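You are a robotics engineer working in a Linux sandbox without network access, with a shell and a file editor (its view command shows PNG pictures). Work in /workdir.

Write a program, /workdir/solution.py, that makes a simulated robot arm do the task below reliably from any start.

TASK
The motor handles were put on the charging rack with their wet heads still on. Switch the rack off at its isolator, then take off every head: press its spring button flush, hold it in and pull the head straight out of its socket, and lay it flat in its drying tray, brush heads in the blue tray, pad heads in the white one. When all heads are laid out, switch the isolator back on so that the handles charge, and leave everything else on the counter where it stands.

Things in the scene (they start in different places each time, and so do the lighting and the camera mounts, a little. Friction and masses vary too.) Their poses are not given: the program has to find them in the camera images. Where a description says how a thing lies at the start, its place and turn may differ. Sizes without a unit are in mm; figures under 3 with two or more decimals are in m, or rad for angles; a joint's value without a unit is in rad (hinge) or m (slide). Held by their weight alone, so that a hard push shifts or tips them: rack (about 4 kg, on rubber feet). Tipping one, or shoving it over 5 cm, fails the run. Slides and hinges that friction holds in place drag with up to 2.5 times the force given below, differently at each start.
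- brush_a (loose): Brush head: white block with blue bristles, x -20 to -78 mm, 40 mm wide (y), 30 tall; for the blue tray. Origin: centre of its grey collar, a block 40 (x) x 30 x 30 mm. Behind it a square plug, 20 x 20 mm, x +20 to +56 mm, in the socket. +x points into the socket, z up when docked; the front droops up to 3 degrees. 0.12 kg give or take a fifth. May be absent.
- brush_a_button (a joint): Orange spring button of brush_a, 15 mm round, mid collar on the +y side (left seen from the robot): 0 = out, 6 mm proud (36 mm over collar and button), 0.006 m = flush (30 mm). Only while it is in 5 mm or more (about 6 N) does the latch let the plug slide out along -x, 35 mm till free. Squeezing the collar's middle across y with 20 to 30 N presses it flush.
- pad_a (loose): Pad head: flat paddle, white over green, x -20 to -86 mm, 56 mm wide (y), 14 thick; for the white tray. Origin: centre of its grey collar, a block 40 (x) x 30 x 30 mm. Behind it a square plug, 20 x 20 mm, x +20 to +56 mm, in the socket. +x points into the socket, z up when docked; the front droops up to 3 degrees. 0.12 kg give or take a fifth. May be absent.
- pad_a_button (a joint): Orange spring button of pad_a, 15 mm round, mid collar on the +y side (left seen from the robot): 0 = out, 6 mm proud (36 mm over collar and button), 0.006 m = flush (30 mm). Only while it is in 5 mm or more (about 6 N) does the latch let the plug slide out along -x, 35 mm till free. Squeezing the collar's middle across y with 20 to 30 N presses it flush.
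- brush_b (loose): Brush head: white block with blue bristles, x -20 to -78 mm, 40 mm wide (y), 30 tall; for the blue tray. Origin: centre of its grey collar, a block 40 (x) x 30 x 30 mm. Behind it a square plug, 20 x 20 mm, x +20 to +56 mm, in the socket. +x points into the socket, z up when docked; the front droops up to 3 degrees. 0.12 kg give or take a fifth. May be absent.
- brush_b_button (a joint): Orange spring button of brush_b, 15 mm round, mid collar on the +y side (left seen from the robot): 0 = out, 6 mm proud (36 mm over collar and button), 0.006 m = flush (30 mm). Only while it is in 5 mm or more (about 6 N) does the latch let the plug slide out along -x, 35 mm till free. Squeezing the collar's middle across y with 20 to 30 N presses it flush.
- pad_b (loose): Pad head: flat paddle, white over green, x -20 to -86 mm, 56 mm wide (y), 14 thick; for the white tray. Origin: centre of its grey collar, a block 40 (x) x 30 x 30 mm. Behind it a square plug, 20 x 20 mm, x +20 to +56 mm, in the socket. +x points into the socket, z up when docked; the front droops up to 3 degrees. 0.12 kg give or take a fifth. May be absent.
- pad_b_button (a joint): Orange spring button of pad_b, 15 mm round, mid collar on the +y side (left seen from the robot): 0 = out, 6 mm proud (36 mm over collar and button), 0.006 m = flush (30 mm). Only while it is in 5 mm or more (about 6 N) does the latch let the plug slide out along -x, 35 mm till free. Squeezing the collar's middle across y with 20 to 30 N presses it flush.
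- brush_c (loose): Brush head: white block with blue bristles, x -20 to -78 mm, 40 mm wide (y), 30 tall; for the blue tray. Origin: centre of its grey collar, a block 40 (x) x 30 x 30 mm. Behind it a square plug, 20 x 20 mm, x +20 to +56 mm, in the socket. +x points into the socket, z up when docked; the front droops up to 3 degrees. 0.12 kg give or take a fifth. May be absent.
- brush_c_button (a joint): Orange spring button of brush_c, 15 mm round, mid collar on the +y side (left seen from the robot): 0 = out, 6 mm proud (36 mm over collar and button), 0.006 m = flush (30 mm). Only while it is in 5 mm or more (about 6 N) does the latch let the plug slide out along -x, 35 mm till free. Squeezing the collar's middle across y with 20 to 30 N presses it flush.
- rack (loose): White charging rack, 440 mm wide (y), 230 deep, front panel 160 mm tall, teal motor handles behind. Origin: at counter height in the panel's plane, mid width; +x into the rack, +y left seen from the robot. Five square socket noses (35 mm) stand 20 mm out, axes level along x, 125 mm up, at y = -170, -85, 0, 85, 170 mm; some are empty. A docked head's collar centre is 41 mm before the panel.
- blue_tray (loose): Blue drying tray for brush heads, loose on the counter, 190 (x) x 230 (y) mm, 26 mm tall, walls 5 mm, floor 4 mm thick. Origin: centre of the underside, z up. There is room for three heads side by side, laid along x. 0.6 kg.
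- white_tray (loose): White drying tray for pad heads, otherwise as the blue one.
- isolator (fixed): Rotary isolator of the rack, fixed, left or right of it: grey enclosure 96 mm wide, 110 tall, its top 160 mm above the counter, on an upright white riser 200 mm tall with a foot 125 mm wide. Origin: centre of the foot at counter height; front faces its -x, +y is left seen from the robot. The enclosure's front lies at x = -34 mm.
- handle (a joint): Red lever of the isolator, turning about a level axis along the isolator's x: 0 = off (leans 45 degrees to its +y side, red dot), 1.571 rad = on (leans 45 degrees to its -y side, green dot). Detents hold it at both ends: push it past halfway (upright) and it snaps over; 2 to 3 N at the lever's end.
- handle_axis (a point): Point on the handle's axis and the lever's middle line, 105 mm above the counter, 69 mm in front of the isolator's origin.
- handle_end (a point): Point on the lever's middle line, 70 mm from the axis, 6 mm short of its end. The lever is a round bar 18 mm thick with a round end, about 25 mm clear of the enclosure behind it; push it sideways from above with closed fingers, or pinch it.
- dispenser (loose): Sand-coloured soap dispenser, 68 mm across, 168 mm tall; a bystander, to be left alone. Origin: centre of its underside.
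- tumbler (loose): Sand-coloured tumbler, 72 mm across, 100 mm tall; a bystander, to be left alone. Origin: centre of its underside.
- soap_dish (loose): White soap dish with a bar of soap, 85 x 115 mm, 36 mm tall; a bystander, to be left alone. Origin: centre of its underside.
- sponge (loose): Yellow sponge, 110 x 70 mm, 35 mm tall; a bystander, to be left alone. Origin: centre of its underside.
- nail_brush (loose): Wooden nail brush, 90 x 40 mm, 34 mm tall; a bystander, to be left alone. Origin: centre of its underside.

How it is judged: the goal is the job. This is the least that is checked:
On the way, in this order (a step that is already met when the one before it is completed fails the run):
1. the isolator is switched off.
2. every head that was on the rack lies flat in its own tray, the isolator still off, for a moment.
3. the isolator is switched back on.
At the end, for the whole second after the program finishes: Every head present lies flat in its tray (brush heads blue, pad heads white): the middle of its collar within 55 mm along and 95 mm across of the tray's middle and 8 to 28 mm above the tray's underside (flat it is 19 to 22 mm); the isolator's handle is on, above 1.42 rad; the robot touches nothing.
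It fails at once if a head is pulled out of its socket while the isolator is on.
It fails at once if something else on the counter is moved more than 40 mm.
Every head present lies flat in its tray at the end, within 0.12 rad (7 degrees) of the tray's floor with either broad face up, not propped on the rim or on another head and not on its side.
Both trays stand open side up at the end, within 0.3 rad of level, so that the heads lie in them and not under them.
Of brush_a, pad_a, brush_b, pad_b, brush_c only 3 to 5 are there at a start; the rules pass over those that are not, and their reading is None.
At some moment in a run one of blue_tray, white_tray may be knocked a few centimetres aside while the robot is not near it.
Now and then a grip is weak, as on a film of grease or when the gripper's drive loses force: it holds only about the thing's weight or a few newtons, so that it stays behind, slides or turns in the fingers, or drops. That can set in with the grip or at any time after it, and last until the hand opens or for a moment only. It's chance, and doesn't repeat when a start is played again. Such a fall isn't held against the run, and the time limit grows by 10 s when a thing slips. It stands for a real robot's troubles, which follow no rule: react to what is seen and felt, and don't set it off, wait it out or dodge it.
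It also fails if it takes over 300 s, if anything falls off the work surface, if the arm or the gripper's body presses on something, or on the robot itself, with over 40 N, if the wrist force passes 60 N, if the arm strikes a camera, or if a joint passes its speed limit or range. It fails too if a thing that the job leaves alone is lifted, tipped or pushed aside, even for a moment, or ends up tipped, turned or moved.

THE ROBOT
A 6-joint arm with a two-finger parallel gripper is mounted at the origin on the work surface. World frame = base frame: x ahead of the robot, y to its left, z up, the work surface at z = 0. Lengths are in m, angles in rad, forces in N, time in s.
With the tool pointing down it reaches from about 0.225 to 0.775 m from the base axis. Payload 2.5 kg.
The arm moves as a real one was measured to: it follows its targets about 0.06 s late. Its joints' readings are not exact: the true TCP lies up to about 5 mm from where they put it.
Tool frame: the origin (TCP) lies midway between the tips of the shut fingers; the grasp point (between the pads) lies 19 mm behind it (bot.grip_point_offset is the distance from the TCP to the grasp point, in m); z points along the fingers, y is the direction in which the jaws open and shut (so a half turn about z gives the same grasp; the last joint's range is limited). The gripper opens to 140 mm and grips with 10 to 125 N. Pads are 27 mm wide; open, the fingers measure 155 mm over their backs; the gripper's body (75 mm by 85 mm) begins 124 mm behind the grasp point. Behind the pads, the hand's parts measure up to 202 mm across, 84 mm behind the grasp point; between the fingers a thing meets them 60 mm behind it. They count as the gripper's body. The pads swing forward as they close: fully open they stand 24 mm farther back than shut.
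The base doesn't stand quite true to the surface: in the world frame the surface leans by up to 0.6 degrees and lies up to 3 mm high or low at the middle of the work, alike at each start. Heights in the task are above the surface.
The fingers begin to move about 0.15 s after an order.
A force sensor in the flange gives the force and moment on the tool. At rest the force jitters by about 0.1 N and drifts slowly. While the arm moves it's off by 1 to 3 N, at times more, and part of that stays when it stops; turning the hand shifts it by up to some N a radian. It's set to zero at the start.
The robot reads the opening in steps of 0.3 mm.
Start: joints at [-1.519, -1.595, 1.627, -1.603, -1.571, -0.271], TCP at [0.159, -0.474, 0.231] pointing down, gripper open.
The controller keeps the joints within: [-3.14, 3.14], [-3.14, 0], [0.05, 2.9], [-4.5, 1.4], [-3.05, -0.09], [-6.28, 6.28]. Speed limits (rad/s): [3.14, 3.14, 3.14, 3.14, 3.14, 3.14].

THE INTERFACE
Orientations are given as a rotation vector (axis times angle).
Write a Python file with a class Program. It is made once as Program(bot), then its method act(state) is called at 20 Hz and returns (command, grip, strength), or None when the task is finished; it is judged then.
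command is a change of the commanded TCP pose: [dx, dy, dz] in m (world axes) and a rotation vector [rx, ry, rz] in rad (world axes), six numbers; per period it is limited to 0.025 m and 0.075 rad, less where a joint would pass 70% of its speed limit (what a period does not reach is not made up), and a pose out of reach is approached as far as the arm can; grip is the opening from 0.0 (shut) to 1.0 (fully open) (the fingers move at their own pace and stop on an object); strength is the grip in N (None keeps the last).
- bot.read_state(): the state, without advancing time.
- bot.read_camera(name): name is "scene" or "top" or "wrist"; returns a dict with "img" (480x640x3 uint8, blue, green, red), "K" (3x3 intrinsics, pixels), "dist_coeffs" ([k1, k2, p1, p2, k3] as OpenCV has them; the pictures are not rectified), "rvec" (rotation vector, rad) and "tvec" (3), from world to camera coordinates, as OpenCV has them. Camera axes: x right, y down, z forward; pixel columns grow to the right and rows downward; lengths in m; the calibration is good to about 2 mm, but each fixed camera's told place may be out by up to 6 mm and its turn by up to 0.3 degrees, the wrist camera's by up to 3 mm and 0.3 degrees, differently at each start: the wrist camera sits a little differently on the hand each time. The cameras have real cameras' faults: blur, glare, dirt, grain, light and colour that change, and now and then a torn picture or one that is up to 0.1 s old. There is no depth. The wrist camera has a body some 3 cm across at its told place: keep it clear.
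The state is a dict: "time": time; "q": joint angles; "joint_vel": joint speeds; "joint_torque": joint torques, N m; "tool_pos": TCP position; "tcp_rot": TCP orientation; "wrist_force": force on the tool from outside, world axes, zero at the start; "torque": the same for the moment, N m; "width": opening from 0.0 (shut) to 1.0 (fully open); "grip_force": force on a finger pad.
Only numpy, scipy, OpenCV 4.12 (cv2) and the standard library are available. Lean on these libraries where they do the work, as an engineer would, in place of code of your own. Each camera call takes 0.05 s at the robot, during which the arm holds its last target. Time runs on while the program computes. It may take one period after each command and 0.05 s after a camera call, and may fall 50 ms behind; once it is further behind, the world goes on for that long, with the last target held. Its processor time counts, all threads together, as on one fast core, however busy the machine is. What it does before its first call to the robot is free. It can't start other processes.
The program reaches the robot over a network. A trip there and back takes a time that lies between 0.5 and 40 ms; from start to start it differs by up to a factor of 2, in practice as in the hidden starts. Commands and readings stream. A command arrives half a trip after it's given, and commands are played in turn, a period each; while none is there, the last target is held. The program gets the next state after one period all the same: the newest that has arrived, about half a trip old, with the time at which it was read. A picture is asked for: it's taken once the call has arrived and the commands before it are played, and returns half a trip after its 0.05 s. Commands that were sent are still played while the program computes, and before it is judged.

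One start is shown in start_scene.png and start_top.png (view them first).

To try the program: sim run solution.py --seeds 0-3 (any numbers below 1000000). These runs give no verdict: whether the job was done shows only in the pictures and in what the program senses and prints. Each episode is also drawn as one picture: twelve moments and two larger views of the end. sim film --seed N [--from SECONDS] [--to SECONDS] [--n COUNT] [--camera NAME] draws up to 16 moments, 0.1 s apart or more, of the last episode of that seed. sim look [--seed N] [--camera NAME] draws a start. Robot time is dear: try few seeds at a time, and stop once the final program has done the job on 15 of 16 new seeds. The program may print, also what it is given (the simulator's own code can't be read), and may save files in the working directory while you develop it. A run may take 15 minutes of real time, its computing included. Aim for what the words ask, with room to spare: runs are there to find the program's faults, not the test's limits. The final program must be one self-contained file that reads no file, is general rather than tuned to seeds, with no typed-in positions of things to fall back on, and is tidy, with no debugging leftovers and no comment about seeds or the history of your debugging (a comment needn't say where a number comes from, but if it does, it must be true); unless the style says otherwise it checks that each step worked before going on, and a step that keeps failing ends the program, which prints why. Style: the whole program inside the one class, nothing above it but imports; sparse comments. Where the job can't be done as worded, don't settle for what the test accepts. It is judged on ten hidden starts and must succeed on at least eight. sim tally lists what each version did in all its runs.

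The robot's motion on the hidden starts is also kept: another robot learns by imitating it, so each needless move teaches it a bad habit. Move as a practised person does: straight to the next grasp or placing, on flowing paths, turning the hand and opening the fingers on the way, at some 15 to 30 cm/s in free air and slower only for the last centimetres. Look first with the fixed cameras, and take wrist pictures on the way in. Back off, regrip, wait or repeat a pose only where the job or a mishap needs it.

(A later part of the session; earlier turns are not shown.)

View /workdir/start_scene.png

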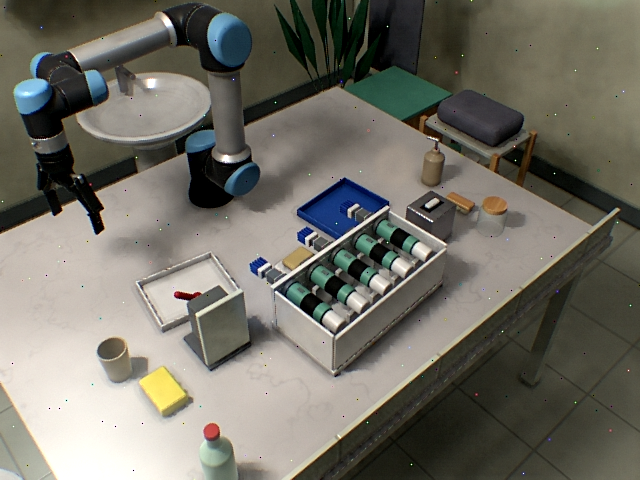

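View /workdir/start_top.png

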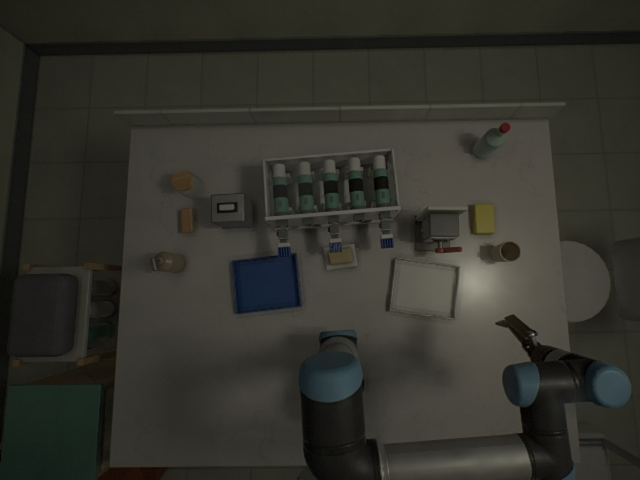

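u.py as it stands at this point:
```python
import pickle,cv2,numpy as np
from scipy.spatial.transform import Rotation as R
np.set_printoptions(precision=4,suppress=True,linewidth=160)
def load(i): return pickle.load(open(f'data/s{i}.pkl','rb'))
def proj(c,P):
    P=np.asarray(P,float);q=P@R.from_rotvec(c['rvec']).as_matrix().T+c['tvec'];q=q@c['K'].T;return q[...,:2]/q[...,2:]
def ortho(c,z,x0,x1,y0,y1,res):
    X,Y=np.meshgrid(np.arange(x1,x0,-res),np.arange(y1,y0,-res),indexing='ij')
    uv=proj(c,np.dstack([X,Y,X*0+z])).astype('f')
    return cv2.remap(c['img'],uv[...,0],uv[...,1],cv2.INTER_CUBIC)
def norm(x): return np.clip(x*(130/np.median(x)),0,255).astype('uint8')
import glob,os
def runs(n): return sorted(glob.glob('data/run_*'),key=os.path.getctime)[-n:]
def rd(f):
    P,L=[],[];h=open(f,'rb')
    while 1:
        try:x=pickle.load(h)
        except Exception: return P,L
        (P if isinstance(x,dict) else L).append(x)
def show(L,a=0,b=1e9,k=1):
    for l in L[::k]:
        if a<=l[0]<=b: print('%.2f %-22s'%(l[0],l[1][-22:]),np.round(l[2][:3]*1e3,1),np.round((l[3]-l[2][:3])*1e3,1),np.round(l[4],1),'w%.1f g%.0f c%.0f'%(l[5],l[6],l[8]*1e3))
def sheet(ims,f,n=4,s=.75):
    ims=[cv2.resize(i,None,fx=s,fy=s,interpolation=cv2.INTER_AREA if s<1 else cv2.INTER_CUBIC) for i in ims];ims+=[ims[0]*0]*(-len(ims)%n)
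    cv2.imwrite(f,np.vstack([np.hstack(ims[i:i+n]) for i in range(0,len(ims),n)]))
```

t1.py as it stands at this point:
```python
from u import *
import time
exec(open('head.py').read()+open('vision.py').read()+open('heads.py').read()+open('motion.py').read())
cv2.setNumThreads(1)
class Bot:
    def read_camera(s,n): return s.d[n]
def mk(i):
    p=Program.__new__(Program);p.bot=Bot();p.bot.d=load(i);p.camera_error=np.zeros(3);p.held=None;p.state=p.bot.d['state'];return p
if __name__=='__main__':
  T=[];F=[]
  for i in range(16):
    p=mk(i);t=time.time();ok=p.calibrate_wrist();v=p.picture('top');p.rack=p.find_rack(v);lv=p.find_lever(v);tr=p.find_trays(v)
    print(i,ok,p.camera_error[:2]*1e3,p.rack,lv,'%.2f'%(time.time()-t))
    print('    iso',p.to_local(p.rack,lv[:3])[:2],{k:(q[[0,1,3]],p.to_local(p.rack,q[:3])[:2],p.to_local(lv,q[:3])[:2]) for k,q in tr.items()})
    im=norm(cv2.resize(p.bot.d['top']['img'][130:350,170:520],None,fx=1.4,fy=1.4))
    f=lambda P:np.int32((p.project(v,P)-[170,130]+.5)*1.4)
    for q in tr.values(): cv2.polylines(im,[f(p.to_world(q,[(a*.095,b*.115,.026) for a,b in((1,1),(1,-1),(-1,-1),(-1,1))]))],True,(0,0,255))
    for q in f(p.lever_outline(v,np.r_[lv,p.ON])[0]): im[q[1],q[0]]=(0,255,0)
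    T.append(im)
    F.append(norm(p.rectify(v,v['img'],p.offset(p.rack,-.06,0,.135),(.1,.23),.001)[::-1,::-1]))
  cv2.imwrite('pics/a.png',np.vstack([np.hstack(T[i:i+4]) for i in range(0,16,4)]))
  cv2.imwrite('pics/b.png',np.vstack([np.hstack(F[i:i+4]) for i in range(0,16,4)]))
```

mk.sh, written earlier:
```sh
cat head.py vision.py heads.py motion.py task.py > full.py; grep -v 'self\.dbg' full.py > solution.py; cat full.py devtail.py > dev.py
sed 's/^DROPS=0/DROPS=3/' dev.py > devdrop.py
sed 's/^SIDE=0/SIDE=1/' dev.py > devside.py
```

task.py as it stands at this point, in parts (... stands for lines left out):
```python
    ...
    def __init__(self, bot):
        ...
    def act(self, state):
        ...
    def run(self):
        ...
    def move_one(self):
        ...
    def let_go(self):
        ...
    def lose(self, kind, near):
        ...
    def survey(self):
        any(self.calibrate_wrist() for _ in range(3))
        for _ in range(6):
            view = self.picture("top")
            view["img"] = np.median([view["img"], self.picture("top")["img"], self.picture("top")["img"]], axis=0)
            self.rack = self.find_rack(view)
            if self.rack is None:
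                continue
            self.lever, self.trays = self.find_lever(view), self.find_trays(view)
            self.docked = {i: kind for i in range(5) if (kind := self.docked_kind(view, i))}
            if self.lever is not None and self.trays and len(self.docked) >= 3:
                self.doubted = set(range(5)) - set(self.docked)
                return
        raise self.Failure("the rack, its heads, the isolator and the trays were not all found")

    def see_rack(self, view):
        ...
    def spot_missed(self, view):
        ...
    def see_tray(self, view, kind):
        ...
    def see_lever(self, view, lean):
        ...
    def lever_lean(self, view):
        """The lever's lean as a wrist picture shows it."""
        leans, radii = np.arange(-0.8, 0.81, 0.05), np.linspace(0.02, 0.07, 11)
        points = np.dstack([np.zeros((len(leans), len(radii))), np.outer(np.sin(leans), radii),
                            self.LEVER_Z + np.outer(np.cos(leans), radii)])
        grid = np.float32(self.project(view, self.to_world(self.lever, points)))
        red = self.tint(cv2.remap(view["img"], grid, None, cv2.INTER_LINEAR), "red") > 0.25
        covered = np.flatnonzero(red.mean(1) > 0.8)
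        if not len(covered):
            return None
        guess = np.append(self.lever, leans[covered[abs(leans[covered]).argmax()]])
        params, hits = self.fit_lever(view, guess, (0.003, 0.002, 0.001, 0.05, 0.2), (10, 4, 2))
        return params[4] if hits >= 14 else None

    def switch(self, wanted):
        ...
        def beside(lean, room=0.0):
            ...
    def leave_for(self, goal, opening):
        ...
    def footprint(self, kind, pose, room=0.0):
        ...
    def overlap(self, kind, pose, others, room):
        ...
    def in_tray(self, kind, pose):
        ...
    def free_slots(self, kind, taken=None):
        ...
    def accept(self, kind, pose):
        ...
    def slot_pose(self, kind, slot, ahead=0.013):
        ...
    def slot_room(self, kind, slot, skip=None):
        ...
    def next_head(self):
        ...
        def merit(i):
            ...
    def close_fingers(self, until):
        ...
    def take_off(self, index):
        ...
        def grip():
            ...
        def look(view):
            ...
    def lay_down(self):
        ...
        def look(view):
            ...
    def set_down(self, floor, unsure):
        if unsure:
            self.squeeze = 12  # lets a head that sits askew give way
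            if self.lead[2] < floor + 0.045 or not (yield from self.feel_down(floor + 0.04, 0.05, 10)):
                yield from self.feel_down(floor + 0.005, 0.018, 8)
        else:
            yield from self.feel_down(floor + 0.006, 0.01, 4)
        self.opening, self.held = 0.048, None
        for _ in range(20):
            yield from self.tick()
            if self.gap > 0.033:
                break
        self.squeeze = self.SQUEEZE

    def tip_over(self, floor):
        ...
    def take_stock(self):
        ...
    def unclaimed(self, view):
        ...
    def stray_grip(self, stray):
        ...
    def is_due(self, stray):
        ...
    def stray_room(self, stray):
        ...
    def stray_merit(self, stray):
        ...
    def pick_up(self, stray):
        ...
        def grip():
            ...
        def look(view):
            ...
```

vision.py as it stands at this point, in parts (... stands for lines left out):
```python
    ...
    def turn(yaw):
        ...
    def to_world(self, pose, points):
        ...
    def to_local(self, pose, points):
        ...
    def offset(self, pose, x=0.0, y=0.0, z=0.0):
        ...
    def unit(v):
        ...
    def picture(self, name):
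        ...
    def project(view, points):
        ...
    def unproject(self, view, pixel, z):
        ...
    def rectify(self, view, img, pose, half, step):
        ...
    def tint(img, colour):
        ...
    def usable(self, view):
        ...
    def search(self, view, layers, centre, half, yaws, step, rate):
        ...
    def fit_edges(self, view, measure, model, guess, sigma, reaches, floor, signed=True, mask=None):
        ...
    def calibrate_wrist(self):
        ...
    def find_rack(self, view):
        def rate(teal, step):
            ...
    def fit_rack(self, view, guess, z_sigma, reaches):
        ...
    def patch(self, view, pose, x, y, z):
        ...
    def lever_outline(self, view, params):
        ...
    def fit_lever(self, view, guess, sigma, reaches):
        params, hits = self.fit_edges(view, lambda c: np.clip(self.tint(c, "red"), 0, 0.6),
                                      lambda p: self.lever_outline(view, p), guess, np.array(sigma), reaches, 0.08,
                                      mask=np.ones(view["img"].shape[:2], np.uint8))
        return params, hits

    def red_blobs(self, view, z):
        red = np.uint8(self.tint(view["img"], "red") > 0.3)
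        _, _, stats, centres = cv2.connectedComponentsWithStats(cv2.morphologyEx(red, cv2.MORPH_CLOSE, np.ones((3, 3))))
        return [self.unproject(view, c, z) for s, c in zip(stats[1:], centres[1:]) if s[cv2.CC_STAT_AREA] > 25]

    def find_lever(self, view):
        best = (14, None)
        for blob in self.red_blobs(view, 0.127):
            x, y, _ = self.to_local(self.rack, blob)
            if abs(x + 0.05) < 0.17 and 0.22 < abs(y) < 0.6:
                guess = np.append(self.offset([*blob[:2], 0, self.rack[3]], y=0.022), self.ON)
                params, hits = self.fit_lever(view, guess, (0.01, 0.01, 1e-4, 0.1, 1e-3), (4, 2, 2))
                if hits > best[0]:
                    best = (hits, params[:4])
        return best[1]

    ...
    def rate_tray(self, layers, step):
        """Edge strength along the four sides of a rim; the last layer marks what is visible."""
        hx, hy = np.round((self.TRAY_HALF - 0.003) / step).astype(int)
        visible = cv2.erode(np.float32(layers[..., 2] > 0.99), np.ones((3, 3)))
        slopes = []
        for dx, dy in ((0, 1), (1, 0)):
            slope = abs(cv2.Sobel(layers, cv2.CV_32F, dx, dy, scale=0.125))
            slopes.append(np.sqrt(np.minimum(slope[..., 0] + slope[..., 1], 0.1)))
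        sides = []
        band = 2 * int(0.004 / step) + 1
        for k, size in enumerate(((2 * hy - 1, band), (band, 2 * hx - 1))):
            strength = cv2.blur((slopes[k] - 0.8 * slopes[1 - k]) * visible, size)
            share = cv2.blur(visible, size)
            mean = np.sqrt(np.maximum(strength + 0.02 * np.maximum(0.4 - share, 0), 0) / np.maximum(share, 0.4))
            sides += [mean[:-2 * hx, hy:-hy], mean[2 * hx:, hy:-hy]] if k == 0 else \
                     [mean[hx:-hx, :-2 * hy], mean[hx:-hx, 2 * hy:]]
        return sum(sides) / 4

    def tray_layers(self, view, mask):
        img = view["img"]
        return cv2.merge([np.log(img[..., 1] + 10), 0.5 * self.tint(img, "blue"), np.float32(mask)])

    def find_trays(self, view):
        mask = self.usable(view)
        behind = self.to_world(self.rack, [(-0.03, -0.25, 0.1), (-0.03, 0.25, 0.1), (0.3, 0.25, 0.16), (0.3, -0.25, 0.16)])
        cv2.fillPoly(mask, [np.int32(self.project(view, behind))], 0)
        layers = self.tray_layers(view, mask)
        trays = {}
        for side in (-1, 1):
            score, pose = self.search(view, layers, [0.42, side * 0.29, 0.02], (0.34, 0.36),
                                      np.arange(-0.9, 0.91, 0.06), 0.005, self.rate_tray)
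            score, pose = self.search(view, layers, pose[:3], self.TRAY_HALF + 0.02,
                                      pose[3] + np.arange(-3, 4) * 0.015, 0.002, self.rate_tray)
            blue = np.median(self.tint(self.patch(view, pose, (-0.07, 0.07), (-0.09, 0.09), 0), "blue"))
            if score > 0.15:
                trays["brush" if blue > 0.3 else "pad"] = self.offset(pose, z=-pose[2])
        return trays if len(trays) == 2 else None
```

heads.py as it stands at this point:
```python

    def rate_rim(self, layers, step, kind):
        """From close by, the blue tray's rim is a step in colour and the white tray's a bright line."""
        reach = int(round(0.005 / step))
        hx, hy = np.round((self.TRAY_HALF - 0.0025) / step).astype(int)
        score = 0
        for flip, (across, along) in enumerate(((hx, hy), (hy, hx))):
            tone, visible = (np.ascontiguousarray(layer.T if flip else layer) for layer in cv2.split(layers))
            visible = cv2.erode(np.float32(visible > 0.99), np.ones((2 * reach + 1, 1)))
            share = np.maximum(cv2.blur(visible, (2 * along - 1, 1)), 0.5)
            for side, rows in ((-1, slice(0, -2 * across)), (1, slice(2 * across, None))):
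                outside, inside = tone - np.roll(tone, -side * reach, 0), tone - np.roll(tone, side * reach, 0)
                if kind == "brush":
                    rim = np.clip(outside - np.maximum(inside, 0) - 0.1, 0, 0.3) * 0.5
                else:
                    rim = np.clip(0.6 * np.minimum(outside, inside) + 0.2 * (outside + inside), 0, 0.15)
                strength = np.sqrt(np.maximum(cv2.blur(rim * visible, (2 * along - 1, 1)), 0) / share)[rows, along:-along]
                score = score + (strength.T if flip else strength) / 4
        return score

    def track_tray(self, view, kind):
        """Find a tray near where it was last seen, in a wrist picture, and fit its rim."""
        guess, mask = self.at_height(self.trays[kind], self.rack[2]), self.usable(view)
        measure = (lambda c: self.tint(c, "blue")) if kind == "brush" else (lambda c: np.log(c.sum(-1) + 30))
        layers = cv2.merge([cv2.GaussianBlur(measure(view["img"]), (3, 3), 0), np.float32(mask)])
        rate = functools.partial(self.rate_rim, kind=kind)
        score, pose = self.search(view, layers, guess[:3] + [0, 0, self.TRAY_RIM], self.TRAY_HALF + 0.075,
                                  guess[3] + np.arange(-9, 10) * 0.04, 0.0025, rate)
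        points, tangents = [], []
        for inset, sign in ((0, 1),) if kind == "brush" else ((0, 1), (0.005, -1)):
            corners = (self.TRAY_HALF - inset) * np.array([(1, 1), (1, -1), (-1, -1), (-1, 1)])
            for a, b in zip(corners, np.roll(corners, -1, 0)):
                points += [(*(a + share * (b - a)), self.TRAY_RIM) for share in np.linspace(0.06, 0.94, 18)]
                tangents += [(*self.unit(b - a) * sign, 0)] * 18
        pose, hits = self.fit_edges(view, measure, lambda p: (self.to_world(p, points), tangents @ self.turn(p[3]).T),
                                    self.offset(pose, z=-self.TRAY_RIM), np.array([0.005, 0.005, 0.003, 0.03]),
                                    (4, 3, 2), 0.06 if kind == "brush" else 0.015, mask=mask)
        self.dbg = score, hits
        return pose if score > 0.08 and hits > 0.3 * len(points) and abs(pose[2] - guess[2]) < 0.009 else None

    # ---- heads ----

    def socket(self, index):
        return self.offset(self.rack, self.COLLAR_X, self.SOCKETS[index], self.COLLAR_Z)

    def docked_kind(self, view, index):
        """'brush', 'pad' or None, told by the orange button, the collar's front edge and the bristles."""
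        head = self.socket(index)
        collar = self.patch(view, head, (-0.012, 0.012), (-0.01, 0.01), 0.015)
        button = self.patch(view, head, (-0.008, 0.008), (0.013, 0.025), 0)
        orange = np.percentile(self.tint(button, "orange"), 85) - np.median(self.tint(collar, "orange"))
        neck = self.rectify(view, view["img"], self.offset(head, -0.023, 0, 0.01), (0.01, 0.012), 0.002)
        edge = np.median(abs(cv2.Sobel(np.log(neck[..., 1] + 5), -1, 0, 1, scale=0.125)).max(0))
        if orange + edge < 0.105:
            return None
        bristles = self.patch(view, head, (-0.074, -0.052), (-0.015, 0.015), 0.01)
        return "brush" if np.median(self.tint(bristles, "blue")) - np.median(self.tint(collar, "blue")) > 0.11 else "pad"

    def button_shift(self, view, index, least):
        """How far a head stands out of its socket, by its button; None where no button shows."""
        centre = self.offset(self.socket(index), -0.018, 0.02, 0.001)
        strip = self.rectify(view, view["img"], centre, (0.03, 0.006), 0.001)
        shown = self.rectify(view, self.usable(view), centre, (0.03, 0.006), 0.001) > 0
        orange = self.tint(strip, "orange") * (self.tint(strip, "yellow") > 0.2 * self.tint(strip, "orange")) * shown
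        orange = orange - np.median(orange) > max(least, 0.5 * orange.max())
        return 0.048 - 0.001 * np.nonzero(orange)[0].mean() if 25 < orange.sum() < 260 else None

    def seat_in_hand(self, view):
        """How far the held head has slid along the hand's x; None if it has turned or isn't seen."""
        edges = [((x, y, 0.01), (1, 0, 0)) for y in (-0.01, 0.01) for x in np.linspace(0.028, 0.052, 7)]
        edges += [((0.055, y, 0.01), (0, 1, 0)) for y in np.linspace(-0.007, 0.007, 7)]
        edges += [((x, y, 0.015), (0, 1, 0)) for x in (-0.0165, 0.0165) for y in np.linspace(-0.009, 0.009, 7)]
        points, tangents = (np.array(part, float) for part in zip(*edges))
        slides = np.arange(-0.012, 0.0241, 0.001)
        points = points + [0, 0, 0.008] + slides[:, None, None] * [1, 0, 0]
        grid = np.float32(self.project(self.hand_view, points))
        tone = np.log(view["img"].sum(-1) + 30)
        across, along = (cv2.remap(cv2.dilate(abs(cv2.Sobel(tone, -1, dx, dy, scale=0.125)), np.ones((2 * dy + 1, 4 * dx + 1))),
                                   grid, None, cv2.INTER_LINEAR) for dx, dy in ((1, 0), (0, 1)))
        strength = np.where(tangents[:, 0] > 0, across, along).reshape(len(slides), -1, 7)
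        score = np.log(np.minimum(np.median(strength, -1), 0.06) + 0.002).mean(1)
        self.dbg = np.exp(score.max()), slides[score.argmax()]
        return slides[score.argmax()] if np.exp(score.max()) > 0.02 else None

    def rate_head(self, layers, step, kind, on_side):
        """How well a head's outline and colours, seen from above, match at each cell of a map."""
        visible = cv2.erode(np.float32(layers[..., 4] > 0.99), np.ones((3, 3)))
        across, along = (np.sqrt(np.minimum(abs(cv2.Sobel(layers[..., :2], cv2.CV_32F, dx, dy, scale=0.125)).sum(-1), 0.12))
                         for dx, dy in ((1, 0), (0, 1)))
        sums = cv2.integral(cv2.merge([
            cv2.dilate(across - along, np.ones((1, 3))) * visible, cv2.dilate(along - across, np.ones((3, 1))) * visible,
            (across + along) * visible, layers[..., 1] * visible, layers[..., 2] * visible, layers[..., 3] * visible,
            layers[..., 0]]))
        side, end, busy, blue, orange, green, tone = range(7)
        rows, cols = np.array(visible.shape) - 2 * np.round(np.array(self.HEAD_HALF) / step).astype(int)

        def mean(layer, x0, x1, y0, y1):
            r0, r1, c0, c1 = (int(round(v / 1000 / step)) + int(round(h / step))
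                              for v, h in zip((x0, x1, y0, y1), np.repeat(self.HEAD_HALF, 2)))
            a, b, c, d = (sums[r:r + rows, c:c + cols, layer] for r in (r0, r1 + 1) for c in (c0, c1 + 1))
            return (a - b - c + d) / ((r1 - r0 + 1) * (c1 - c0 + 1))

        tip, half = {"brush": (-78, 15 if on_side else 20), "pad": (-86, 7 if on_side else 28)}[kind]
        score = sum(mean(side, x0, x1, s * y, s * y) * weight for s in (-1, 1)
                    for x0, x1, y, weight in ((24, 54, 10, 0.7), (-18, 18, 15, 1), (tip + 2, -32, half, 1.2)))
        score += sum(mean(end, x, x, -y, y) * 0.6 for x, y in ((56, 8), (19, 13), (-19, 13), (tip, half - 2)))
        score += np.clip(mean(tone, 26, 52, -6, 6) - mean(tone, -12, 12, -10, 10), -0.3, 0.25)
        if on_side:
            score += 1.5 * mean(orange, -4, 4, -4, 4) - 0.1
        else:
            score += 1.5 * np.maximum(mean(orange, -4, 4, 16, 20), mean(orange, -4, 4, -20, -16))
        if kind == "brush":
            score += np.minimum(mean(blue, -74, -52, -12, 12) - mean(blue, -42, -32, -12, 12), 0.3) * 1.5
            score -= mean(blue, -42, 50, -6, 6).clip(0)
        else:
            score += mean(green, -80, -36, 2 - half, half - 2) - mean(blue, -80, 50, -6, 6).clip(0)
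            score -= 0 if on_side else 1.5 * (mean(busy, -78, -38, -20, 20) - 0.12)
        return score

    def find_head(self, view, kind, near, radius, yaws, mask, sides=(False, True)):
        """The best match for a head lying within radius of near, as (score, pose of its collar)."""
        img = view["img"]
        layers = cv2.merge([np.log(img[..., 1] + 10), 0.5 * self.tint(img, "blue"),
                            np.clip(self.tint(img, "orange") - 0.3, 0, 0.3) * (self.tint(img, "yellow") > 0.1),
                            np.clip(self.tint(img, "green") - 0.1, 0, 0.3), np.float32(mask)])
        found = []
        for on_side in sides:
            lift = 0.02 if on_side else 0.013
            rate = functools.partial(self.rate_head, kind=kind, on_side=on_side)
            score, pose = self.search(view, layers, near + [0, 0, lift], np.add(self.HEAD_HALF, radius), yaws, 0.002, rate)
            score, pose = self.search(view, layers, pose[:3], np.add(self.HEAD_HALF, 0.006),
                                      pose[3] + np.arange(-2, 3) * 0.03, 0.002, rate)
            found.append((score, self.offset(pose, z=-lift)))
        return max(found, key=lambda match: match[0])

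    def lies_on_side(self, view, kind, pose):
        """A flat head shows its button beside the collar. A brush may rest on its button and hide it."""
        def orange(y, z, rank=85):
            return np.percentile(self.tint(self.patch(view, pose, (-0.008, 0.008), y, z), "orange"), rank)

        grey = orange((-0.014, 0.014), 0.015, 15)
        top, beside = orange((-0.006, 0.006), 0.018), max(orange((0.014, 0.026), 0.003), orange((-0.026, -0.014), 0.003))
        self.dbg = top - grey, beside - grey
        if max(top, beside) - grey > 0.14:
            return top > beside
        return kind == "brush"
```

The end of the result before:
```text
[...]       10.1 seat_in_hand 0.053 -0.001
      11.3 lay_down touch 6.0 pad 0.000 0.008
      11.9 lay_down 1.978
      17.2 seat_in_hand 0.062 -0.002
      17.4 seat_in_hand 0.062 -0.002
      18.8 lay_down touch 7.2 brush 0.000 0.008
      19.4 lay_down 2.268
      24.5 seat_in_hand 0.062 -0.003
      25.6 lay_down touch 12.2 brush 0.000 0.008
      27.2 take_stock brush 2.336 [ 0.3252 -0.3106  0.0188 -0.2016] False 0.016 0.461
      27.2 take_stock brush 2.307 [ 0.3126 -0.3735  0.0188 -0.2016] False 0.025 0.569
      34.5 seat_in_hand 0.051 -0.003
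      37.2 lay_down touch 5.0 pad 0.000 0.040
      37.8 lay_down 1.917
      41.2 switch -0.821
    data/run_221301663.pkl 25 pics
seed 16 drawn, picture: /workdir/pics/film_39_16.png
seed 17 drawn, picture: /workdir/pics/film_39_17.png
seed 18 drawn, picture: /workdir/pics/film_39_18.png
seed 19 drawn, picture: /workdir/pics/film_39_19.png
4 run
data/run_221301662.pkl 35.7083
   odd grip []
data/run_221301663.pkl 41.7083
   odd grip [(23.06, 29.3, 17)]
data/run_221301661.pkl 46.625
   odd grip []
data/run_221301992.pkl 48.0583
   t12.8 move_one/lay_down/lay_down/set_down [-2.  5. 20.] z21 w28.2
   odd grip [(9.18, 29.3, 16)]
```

```bash
cd /workdir; cat > pl.py <<'E'
from u import *
P,L=rd(runs(int(__import__('sys').argv[1]))[0]);t=np.array([l[0] for l in L]);p=np.array([l[3] for l in L]);v=np.linalg.norm(np.diff(p,axis=0),axis=1)/np.diff(t)
im=np.full((900,1800,3),255,'u1')
def pl(x,y,c):cv2.polylines(im,[np.int32(np.c_[x,y])],False,c,1,cv2.LINE_AA)
s=1780/t[-1]
pl(t[1:]*s,300-v*800,(0,0,0));pl(t*s,300-p[:,2]*800,(0,0,255));pl(t*s,300-np.array([l[5] for l in L]),(255,0,0));pl([0,1800],[300,300],(99,99,99))
for d in P: cv2.circle(im,(int(d['t']*s),310),3,(0,150,0),-1)
pl(450-p[:,1]*850,900-p[:,0]*850,(0,0,0));pl(1350-p[:,1]*850,800-p[:,2]*1200,(0,0,0))
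cv2.imwrite('pics/a.png',im)
E
python3 pl.py 2
```

View /workdir/pics/a.png

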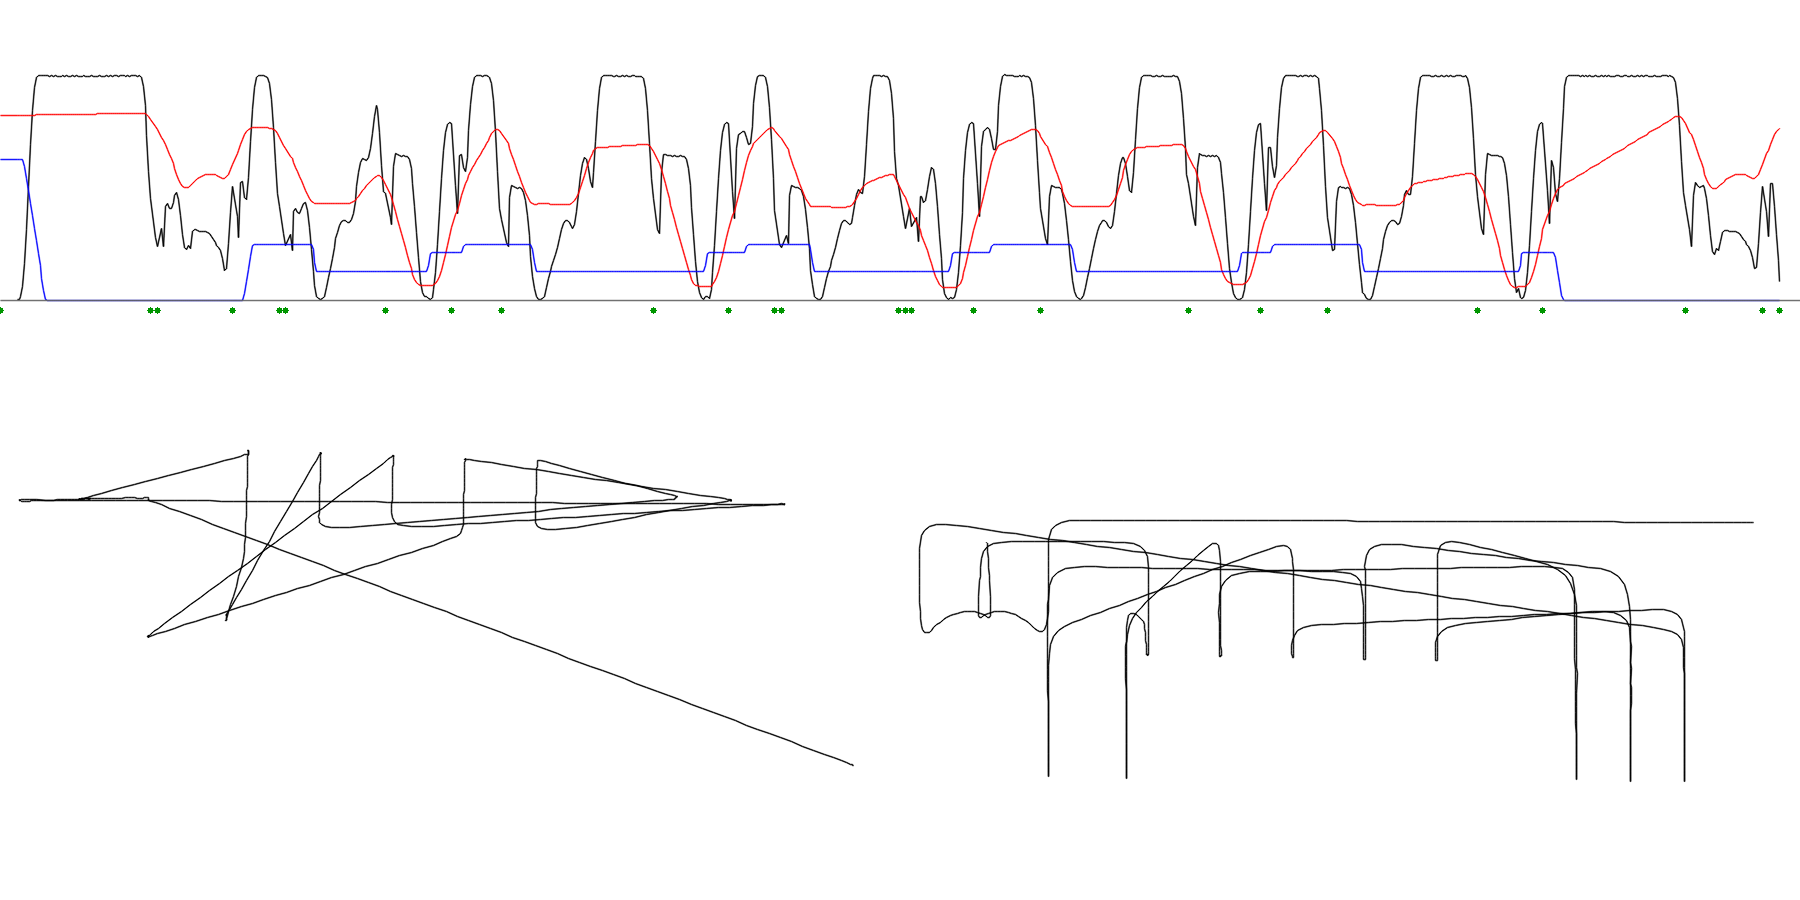

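```bash
cd /workdir; python3 - <<'E'
def rep(a,b):
    global s
    assert a in s,a
    s=s.replace(a,b)
s=open('task.py').read()
rep('''        if unsure:
            self.squeeze = 12''','''        if not unsure:
            unsure = (yield from self.feel_down(floor + 0.006, 0.01, 4)) and self.command[2] > floor + 0.01
        if unsure:
            self.squeeze = 12''')
rep('''        else:
            yield from self.feel_down(floor + 0.006, 0.01, 4)
''','')
open('task.py','w').write(s)
E
sh mk.sh; cat full.py > look.py; cat >> look.py <<'E'

import pickle,time
B=Program
class Program(B):
    def picture(s,n):
        v=B.picture(s,n); s.v=v; return v
    def run(s):
        ok=s.calibrate_wrist()
        try: s.survey()
        finally: pickle.dump((s.v,ok,s.camera_error,s.rack,getattr(s,'lever',None),getattr(s,'trays',None),getattr(s,'docked',None)),open('data/lk_%d.pkl'%(time.time()*1e4),'wb'))
        return
        yield
E
sim run look.py --seeds 100-139 | grep -v -e peaks | grep -v 'ran (0\.[0-9]*\|ran (1\.' | head; cat > t10.py <<'E'
from t1 import *
T=[]
for f in sorted(glob.glob('data/lk_*')):
    v,ok,e,rack,lv,tr,dk=pickle.load(open(f,'rb'));p=mk(0)
    if not ok:print(len(T),'no calib')
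    im=norm(cv2.resize(v['img'][140:345,150:540],None,fx=1,fy=1));g=lambda P:np.int32(p.project(v,P)-[150,140]+.5)
    for k,q in (tr or {}).items(): cv2.polylines(im,[g(p.to_world(q,[(a*.095,b*.115,.026) for a,b in((1,1),(1,-1),(-1,-1),(-1,1))]))],True,(0,0,255) if k=='pad' else (0,255,255))
    if lv is not None: cv2.circle(im,tuple(g(p.to_world(lv,[0,0,.105]))),3,(0,255,0))
    p.rack=rack
    for i in range(5): cv2.putText(im,dk.get(i,'-')[0],tuple(g(p.offset(p.socket(i),-.125,.015)[:3])),0,.4,(0,0,255))
    cv2.putText(im,str(len(T)),(2,12),0,.4,(0,0,255));T.append(im)
sheet(T,'pics/a.png',5,1)
E
python3 t10.py
```

View /workdir/pics/a.png

```text
seed 110: ran (3.12 s, 0.47 s of it while the program computed)
  printed:
    Stopped: the rack, its heads, the isolator and the trays were not all found
seed 115: ran (3.13 s, 0.33 s of it while the program computed)
  printed:
    Stopped: the rack, its heads, the isolator and the trays were not all found
40 run
```

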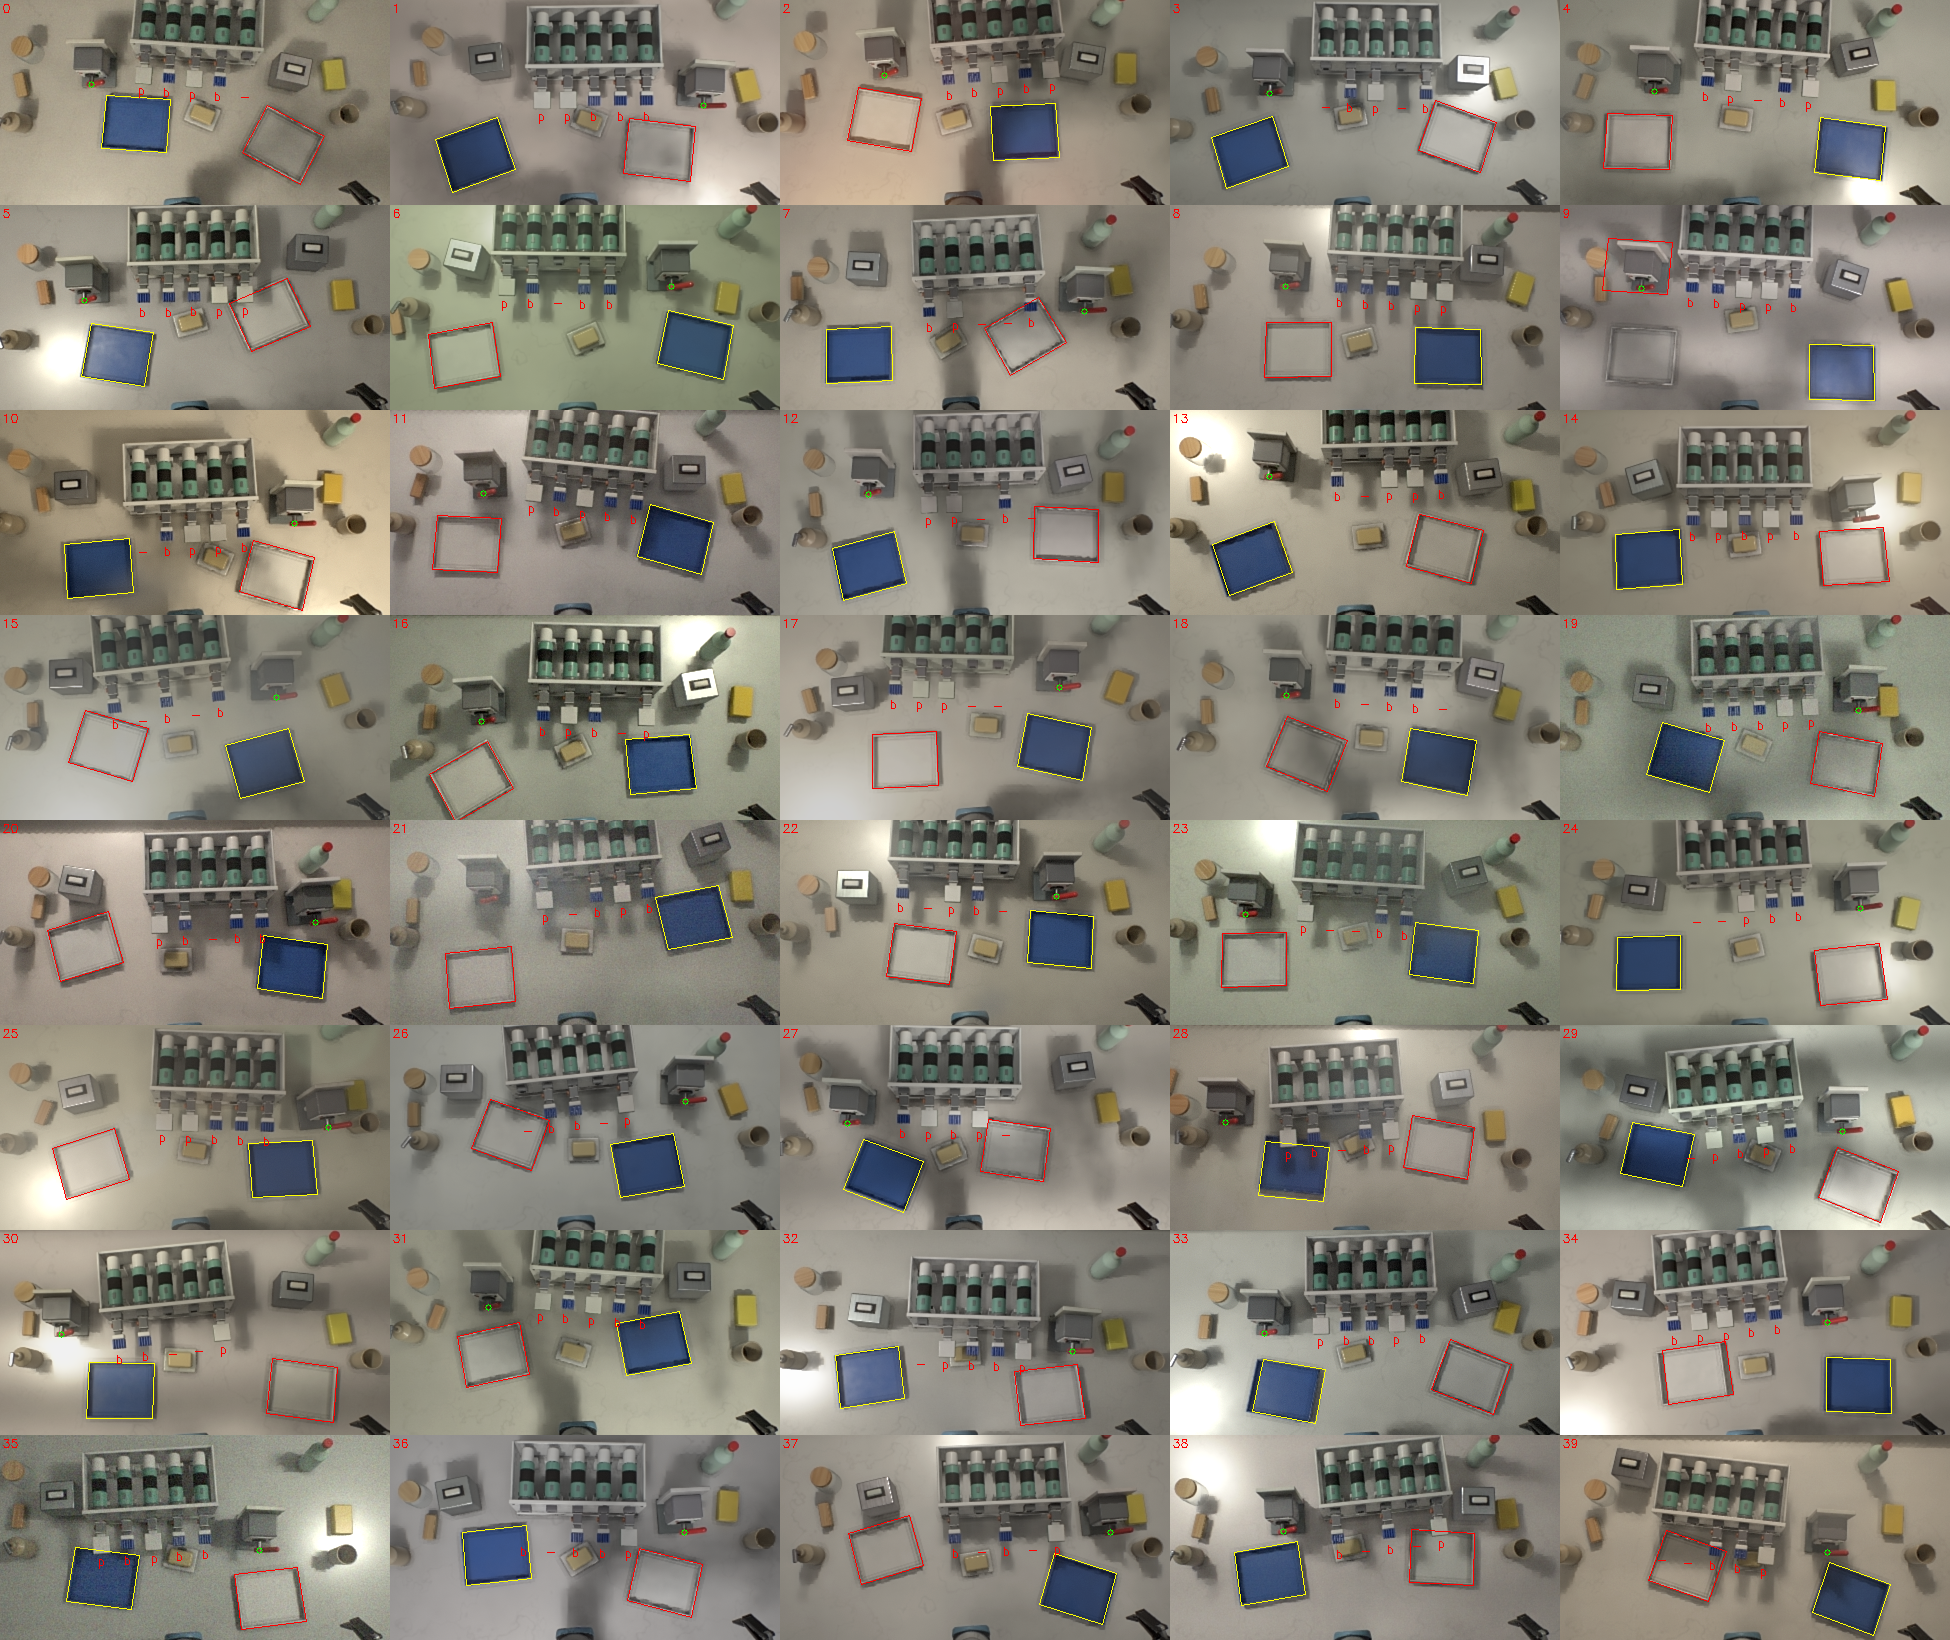

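```bash
cd /workdir; python3 - <<'E'
def rep(a,b):
    global s
    assert a in s,a
    s=s.replace(a,b)
s=open('vision.py').read()
rep('''        params, hits = self.fit_edges(view, lambda c: np.clip(self.tint(c, "red"), 0, 0.6),
                                      lambda p: self.lever_outline(view, p), guess, np.array(sigma), reaches, 0.08,
                                      mask=np.ones(view["img"].shape[:2], np.uint8))
        return params, hits
''','''        return self.fit_edges(view, lambda c: np.clip(self.tint(c, "red"), 0, 0.6), lambda p: self.lever_outline(view, p),
                              guess, np.array(sigma), reaches, 0.035, mask=np.ones(view["img"].shape[:2], np.uint8))

    def red_mask(self, view):
        red = cv2.blur(self.tint(view["img"], "red"), (2, 2))
        return np.uint8(red > max(np.median(red[::4, ::4]), 0) + 0.1)
''')
rep('''        red = np.uint8(self.tint(view["img"], "red") > 0.3)
        _, _, stats, centres = cv2.connectedComponentsWithStats(cv2.morphologyEx(red, cv2.MORPH_CLOSE, np.ones((3, 3))))
''','''        _, _, stats, centres = cv2.connectedComponentsWithStats(self.red_mask(view))
''')
rep('''                if hits > best[0]:''','''                self.dbg = hits
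                if hits > best[0]:''')
rep('''        return sum(sides) / 4
''','''        clutter = cv2.blur(slopes[0] + slopes[1], (int(1.5 * hy) | 1, int(1.4 * hx) | 1))[hx:-hx, hy:-hy]
        return sum(sides) / 4 - 0.5 * clutter
''')
rep('''        cv2.fillPoly(mask, [np.int32(self.project(view, behind))], 0)
        layers = self.tray_layers(view, mask)
''','''        cv2.fillPoly(mask, [np.int32(self.project(view, behind))], 0)
        layers = cv2.merge([np.log(view["img"][..., 1] + 10), 0.5 * self.tint(view["img"], "blue"), np.float32(mask)])
''')
a=s.index("    def tray_layers");b=s.index("    def find_trays");s=s[:a]+s[b:]
rep('''            if score > 0.15:''','''            self.dbg = getattr(self, "dbg", ()) + (score,)
            if score > 0.1:''')
open('vision.py','w').write(s)
s=open('heads.py').read()
rep("        if orange + edge < 0.105:","        self.dbg = orange, edge\n        if orange + edge < 0.105:")
open('heads.py','w').write(s)
s=open('task.py').read()
rep('''        red = self.tint(cv2.remap(view["img"], grid, None, cv2.INTER_LINEAR), "red") > 0.25
''','''        red = cv2.remap(self.red_mask(view), grid, None, cv2.INTER_NEAREST)
''')
open('task.py','w').write(s)
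E
cat > t11.py <<'E'
from t1 import *
F=[];V=[pickle.load(open(f,'rb')) for f in sorted(glob.glob('data/lk_*'))]
for n,(v,ok,e,rack,lv,tr,dk) in enumerate(V):
    p=mk(0);p.rack=rack;l2=p.find_lever(v);h=p.dbg;p.dbg=();t2=p.find_trays(v);sc=p.dbg
    print(n,'lever',h,None if l2 is None else l2[:2] if lv is None else np.round((l2-lv)[:2]*1e3),'tray',np.round(sc,2),[np.round(np.linalg.norm((t2[k]-tr[k])[:2])*1e3) for k in tr] if t2 else None)
    for i in range(5): k=p.docked_kind(v,i);F.append((*p.dbg,k,n,i))
for k in (1,0):
  G=[f for f in F if bool(f[2])==k]
  for key in (lambda f:f[0],lambda f:f[1],lambda f:f[0]+f[1]): print(k,[('%.3f %.3f'%f[:2],f[3:]) for f in sorted(G,key=key,reverse=not k)[:5]])
E
python3 t11.py
```

```text
0 lever 29 [-0. -0.] tray [0.31 0.35] [np.float64(0.0), np.float64(1.0)]
1 lever 29 [-0. -0.] tray [0.33 0.36] [np.float64(0.0), np.float64(1.0)]
2 lever 29 [-0. -0.] tray [0.38 0.39] [np.float64(2.0), np.float64(2.0)]
3 lever 29 [-0. -0.] tray [0.38 0.39] [np.float64(0.0), np.float64(0.0)]
4 lever 29 [-0. -0.] tray [0.37 0.37] [np.float64(0.0), np.float64(0.0)]
5 lever 29 [-0.  0.] tray [0.32 0.36] [np.float64(6.0), np.float64(0.0)]
6 lever 29 [-0. -0.] tray [0.39 0.4 ] [np.float64(2.0), np.float64(2.0)]
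7 lever 29 [ 0. -0.] tray [0.3 0.4] [np.float64(1.0), np.float64(2.0)]
8 lever 29 [ 0. -0.] tray [0.39 0.38] [np.float64(2.0), np.float64(1.0)]
9 lever 29 [-0. -0.] tray [0.38 0.32] [np.float64(1.0), np.float64(319.0)]
10 lever 29 [-0.  0.] tray [0.32 0.32] [np.float64(1.0), np.float64(2.0)]
11 lever 29 [-0. -0.] tray [0.31 0.33] [np.float64(0.0), np.float64(1.0)]
12 lever 29 [-0. -0.] tray [0.35 0.39] [np.float64(0.0), np.float64(0.0)]
13 lever 29 [-0.  0.] tray [0.35 0.34] [np.float64(4.0), np.float64(0.0)]
14 lever 23 [ 0.4803 -0.35  ] tray [0.38 0.41] [np.float64(0.0), np.float64(0.0)]
15 lever 29 [-0.  0.] tray [0.37 0.36] [np.float64(0.0), np.float64(0.0)]
16 lever 29 [ 0. -0.] tray [0.32 0.34] [np.float64(6.0), np.float64(2.0)]
17 lever 29 [-0.  0.] tray [0.39 0.4 ] [np.float64(0.0), np.float64(1.0)]
18 lever 29 [-0.  0.] tray [0.37 0.3 ] [np.float64(0.0), np.float64(14.0)]
19 lever 29 [ 0. -0.] tray [0.25 0.25] [np.float64(1.0), np.float64(1.0)]
20 lever 29 [ 0. -0.] tray [0.31 0.33] [np.float64(0.0), np.float64(5.0)]
21 lever 29 [0.5649 0.3117] tray [0.26 0.32] [np.float64(0.0), np.float64(0.0)]
22 lever 29 [-0. -0.] tray [0.36 0.38] [np.float64(0.0), np.float64(0.0)]
23 lever 28 [0. 0.] tray [0.3  0.35] [np.float64(2.0), np.float64(0.0)]
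24 lever 28 [-0. -0.] tray [0.35 0.42] [np.float64(0.0), np.float64(1.0)]
25 lever 29 [-0. -0.] tray [0.39 0.33] [np.float64(0.0), np.float64(0.0)]
26 lever 29 [-0. -0.] tray [0.39 0.35] [np.float64(2.0), np.float64(0.0)]
27 lever 29 [0. 0.] tray [0.31 0.36] [np.float64(1.0), np.float64(4.0)]
28 lever 27 [-0. -0.] tray [0.34 0.27] [np.float64(0.0), np.float64(1.0)]
29 lever 29 [-0.  0.] tray [0.33 0.32] [np.float64(1.0), np.float64(0.0)]
30 lever 29 [-0.  0.] tray [0.35 0.38] [np.float64(0.0), np.float64(0.0)]
31 lever 29 [ 0. -0.] tray [0.36 0.33] [np.float64(0.0), np.float64(0.0)]
32 lever 29 [-0. -0.] tray [0.35 0.37] [np.float64(0.0), np.float64(0.0)]
33 lever 29 [ 0. -0.] tray [0.35 0.34] [np.float64(2.0), np.float64(0.0)]
34 lever 29 [-0. -0.] tray [0.4  0.34] [np.float64(0.0), np.float64(20.0)]
35 lever 24 [-1. -0.] tray [0.29 0.24] [np.float64(2.0), np.float64(1.0)]
36 lever 29 [-0. -0.] tray [0.33 0.4 ] [np.float64(0.0), np.float64(2.0)]
37 lever 29 [-0. -0.] tray [0.37 0.33] [np.float64(2.0), np.float64(0.0)]
38 lever 18 [-0.  0.] tray [0.31 0.33] [np.float64(2.0), np.float64(0.0)]
39 lever 29 [-0. -0.] tray [0.35 0.3 ] [np.float64(0.0), np.float64(6.0)]
1 [('0.003 0.137', (36, 4)), ('0.059 0.211', (22, 4)), ('0.067 0.148', (35, 4)), ('0.090 0.206', (6, 4)), ('0.094 0.116', (25, 4))]
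1 [('0.134 0.108', (25, 3)), ('0.235 0.112', (32, 0)), ('0.094 0.116', (25, 4)), ('0.126 0.118', (17, 2)), ('0.145 0.119', (9, 1))]
1 [('0.003 0.137', (36, 4)), ('0.094 0.116', (25, 4)), ('0.067 0.148', (35, 4)), ('0.106 0.126', (3, 2)), ('0.099 0.136', (28, 0))]
0 [('0.027 0.048', (13, 3)), ('0.027 0.014', (20, 2)), ('0.021 0.025', (38, 3)), ('0.017 0.044', (0, 0)), ('0.017 0.019', (23, 2))]
0 [('0.012 0.090', (29, 4)), ('0.008 0.081', (39, 3)), ('0.004 0.062', (39, 4)), ('-0.001 0.056', (26, 1)), ('0.006 0.053', (30, 1))]
0 [('0.012 0.090', (29, 4)), ('0.008 0.081', (39, 3)), ('0.027 0.048', (13, 3)), ('0.004 0.062', (39, 4)), ('0.017 0.044', (0, 0))]
```

```bash
cd /workdir; python3 - <<'E'
def rep(a,b):
    global s
    assert a in s,a
    s=s.replace(a,b)
s=open('heads.py').read()
rep("if orange + edge < 0.105:","if orange + min(edge, 0.07) < 0.098:")
rep("        self.dbg = orange, edge\n","")
open('heads.py','w').write(s)
s=open('vision.py').read()
rep('''            self.dbg = getattr(self, "dbg", ()) + (score,)
            if score > 0.1:''','''            if score > 0.15:''')
rep("                self.dbg = hits\n","")
rep('''        behind = self.to_world(self.rack, [(-0.03, -0.25, 0.1), (-0.03, 0.25, 0.1), (0.3, 0.25, 0.16), (0.3, -0.25, 0.16)])
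        cv2.fillPoly(mask, [np.int32(self.project(view, behind))], 0)
''','''        for frame, front, half in ((self.rack, -0.03, 0.25), (self.lever, 0.02, 0.08)):
            behind = self.to_world(frame, [(front, -half, 0.1), (front, half, 0.1), (0.3, half, 0.16), (0.3, -half, 0.16)])
            cv2.fillPoly(mask, [np.int32(self.project(view, behind))], 0)
''')
open('vision.py','w').write(s)
s=open('task.py').read()
rep('''            if self.rack is None:
                continue
            self.lever, self.trays = self.find_lever(view), self.find_trays(view)
''','''            self.lever = None if self.rack is None else self.find_lever(view)
            if self.lever is None:
                continue
            self.trays = self.find_trays(view)
''')
rep("if self.lever is not None and self.trays and","if self.trays and")
open('task.py','w').write(s)
E
sh mk.sh; tail -14 look.py | sed 's/^        return$/        print("ROOM",len(s.docked),{k:[s.slot_room(k,y) for y in s.SLOTS[k]] for k in set(s.docked.values())},np.round(s.rack,3));return/' > tail.txt; (cat full.py; echo; sed -n '/^import pickle/,$p' tail.txt) > look.py; rm data/lk_*; sim run look.py --seeds 100-139 | grep -v -e peaks -e printed | paste - - | sed 's/np.float64//g; s/ran ([^)]*)//' | grep -e '-0\.0[0-9]*)' -e '(0\.00' -e Stop; python3 t10.py
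```

```text
seed 106: 	    ROOM 5 {'pad': [0.02, (-0.009)], 'brush': [0.02, 0.02, 0.02]} [ 0.641 -0.02  -0.    -0.011]
seed 107: 	    ROOM 3 {'pad': [(-0.013), (0.016)], 'brush': [0.02, 0.02, 0.02]} [ 0.587 -0.056 -0.     0.046]
seed 112: 	    ROOM 5 {'pad': [0.02, 0.02], 'brush': [0.02, 0.02, (0.008)]} [ 0.637 -0.028  0.    -0.096]
seed 127: 	    ROOM 4 {'brush': [(0.02), (0.009), (0.017)], 'pad': [0.02, 0.02]} [0.592 0.063 0.    0.079]
seed 131: 	    ROOM 5 {'brush': [0.02, (0.007), 0.02], 'pad': [0.02, 0.02]} [ 0.672 -0.046 -0.    -0.071]
seed 134: 	    ROOM 5 {'pad': [0.02, 0.02], 'brush': [0.02, (0.008), 0.02]} [0.587 0.105 0.    0.055]
seed 138: 	    ROOM 3 {'brush': [0.02, 0.02, 0.02], 'pad': [(0.015), (-0.008)]} [ 0.615 -0.109  0.     0.089]
seed 139: 	    ROOM 3 {'brush': [0.02, 0.02, 0.02], 'pad': [(0.005), 0.02]} [ 0.563  0.096 -0.    -0.085]
```

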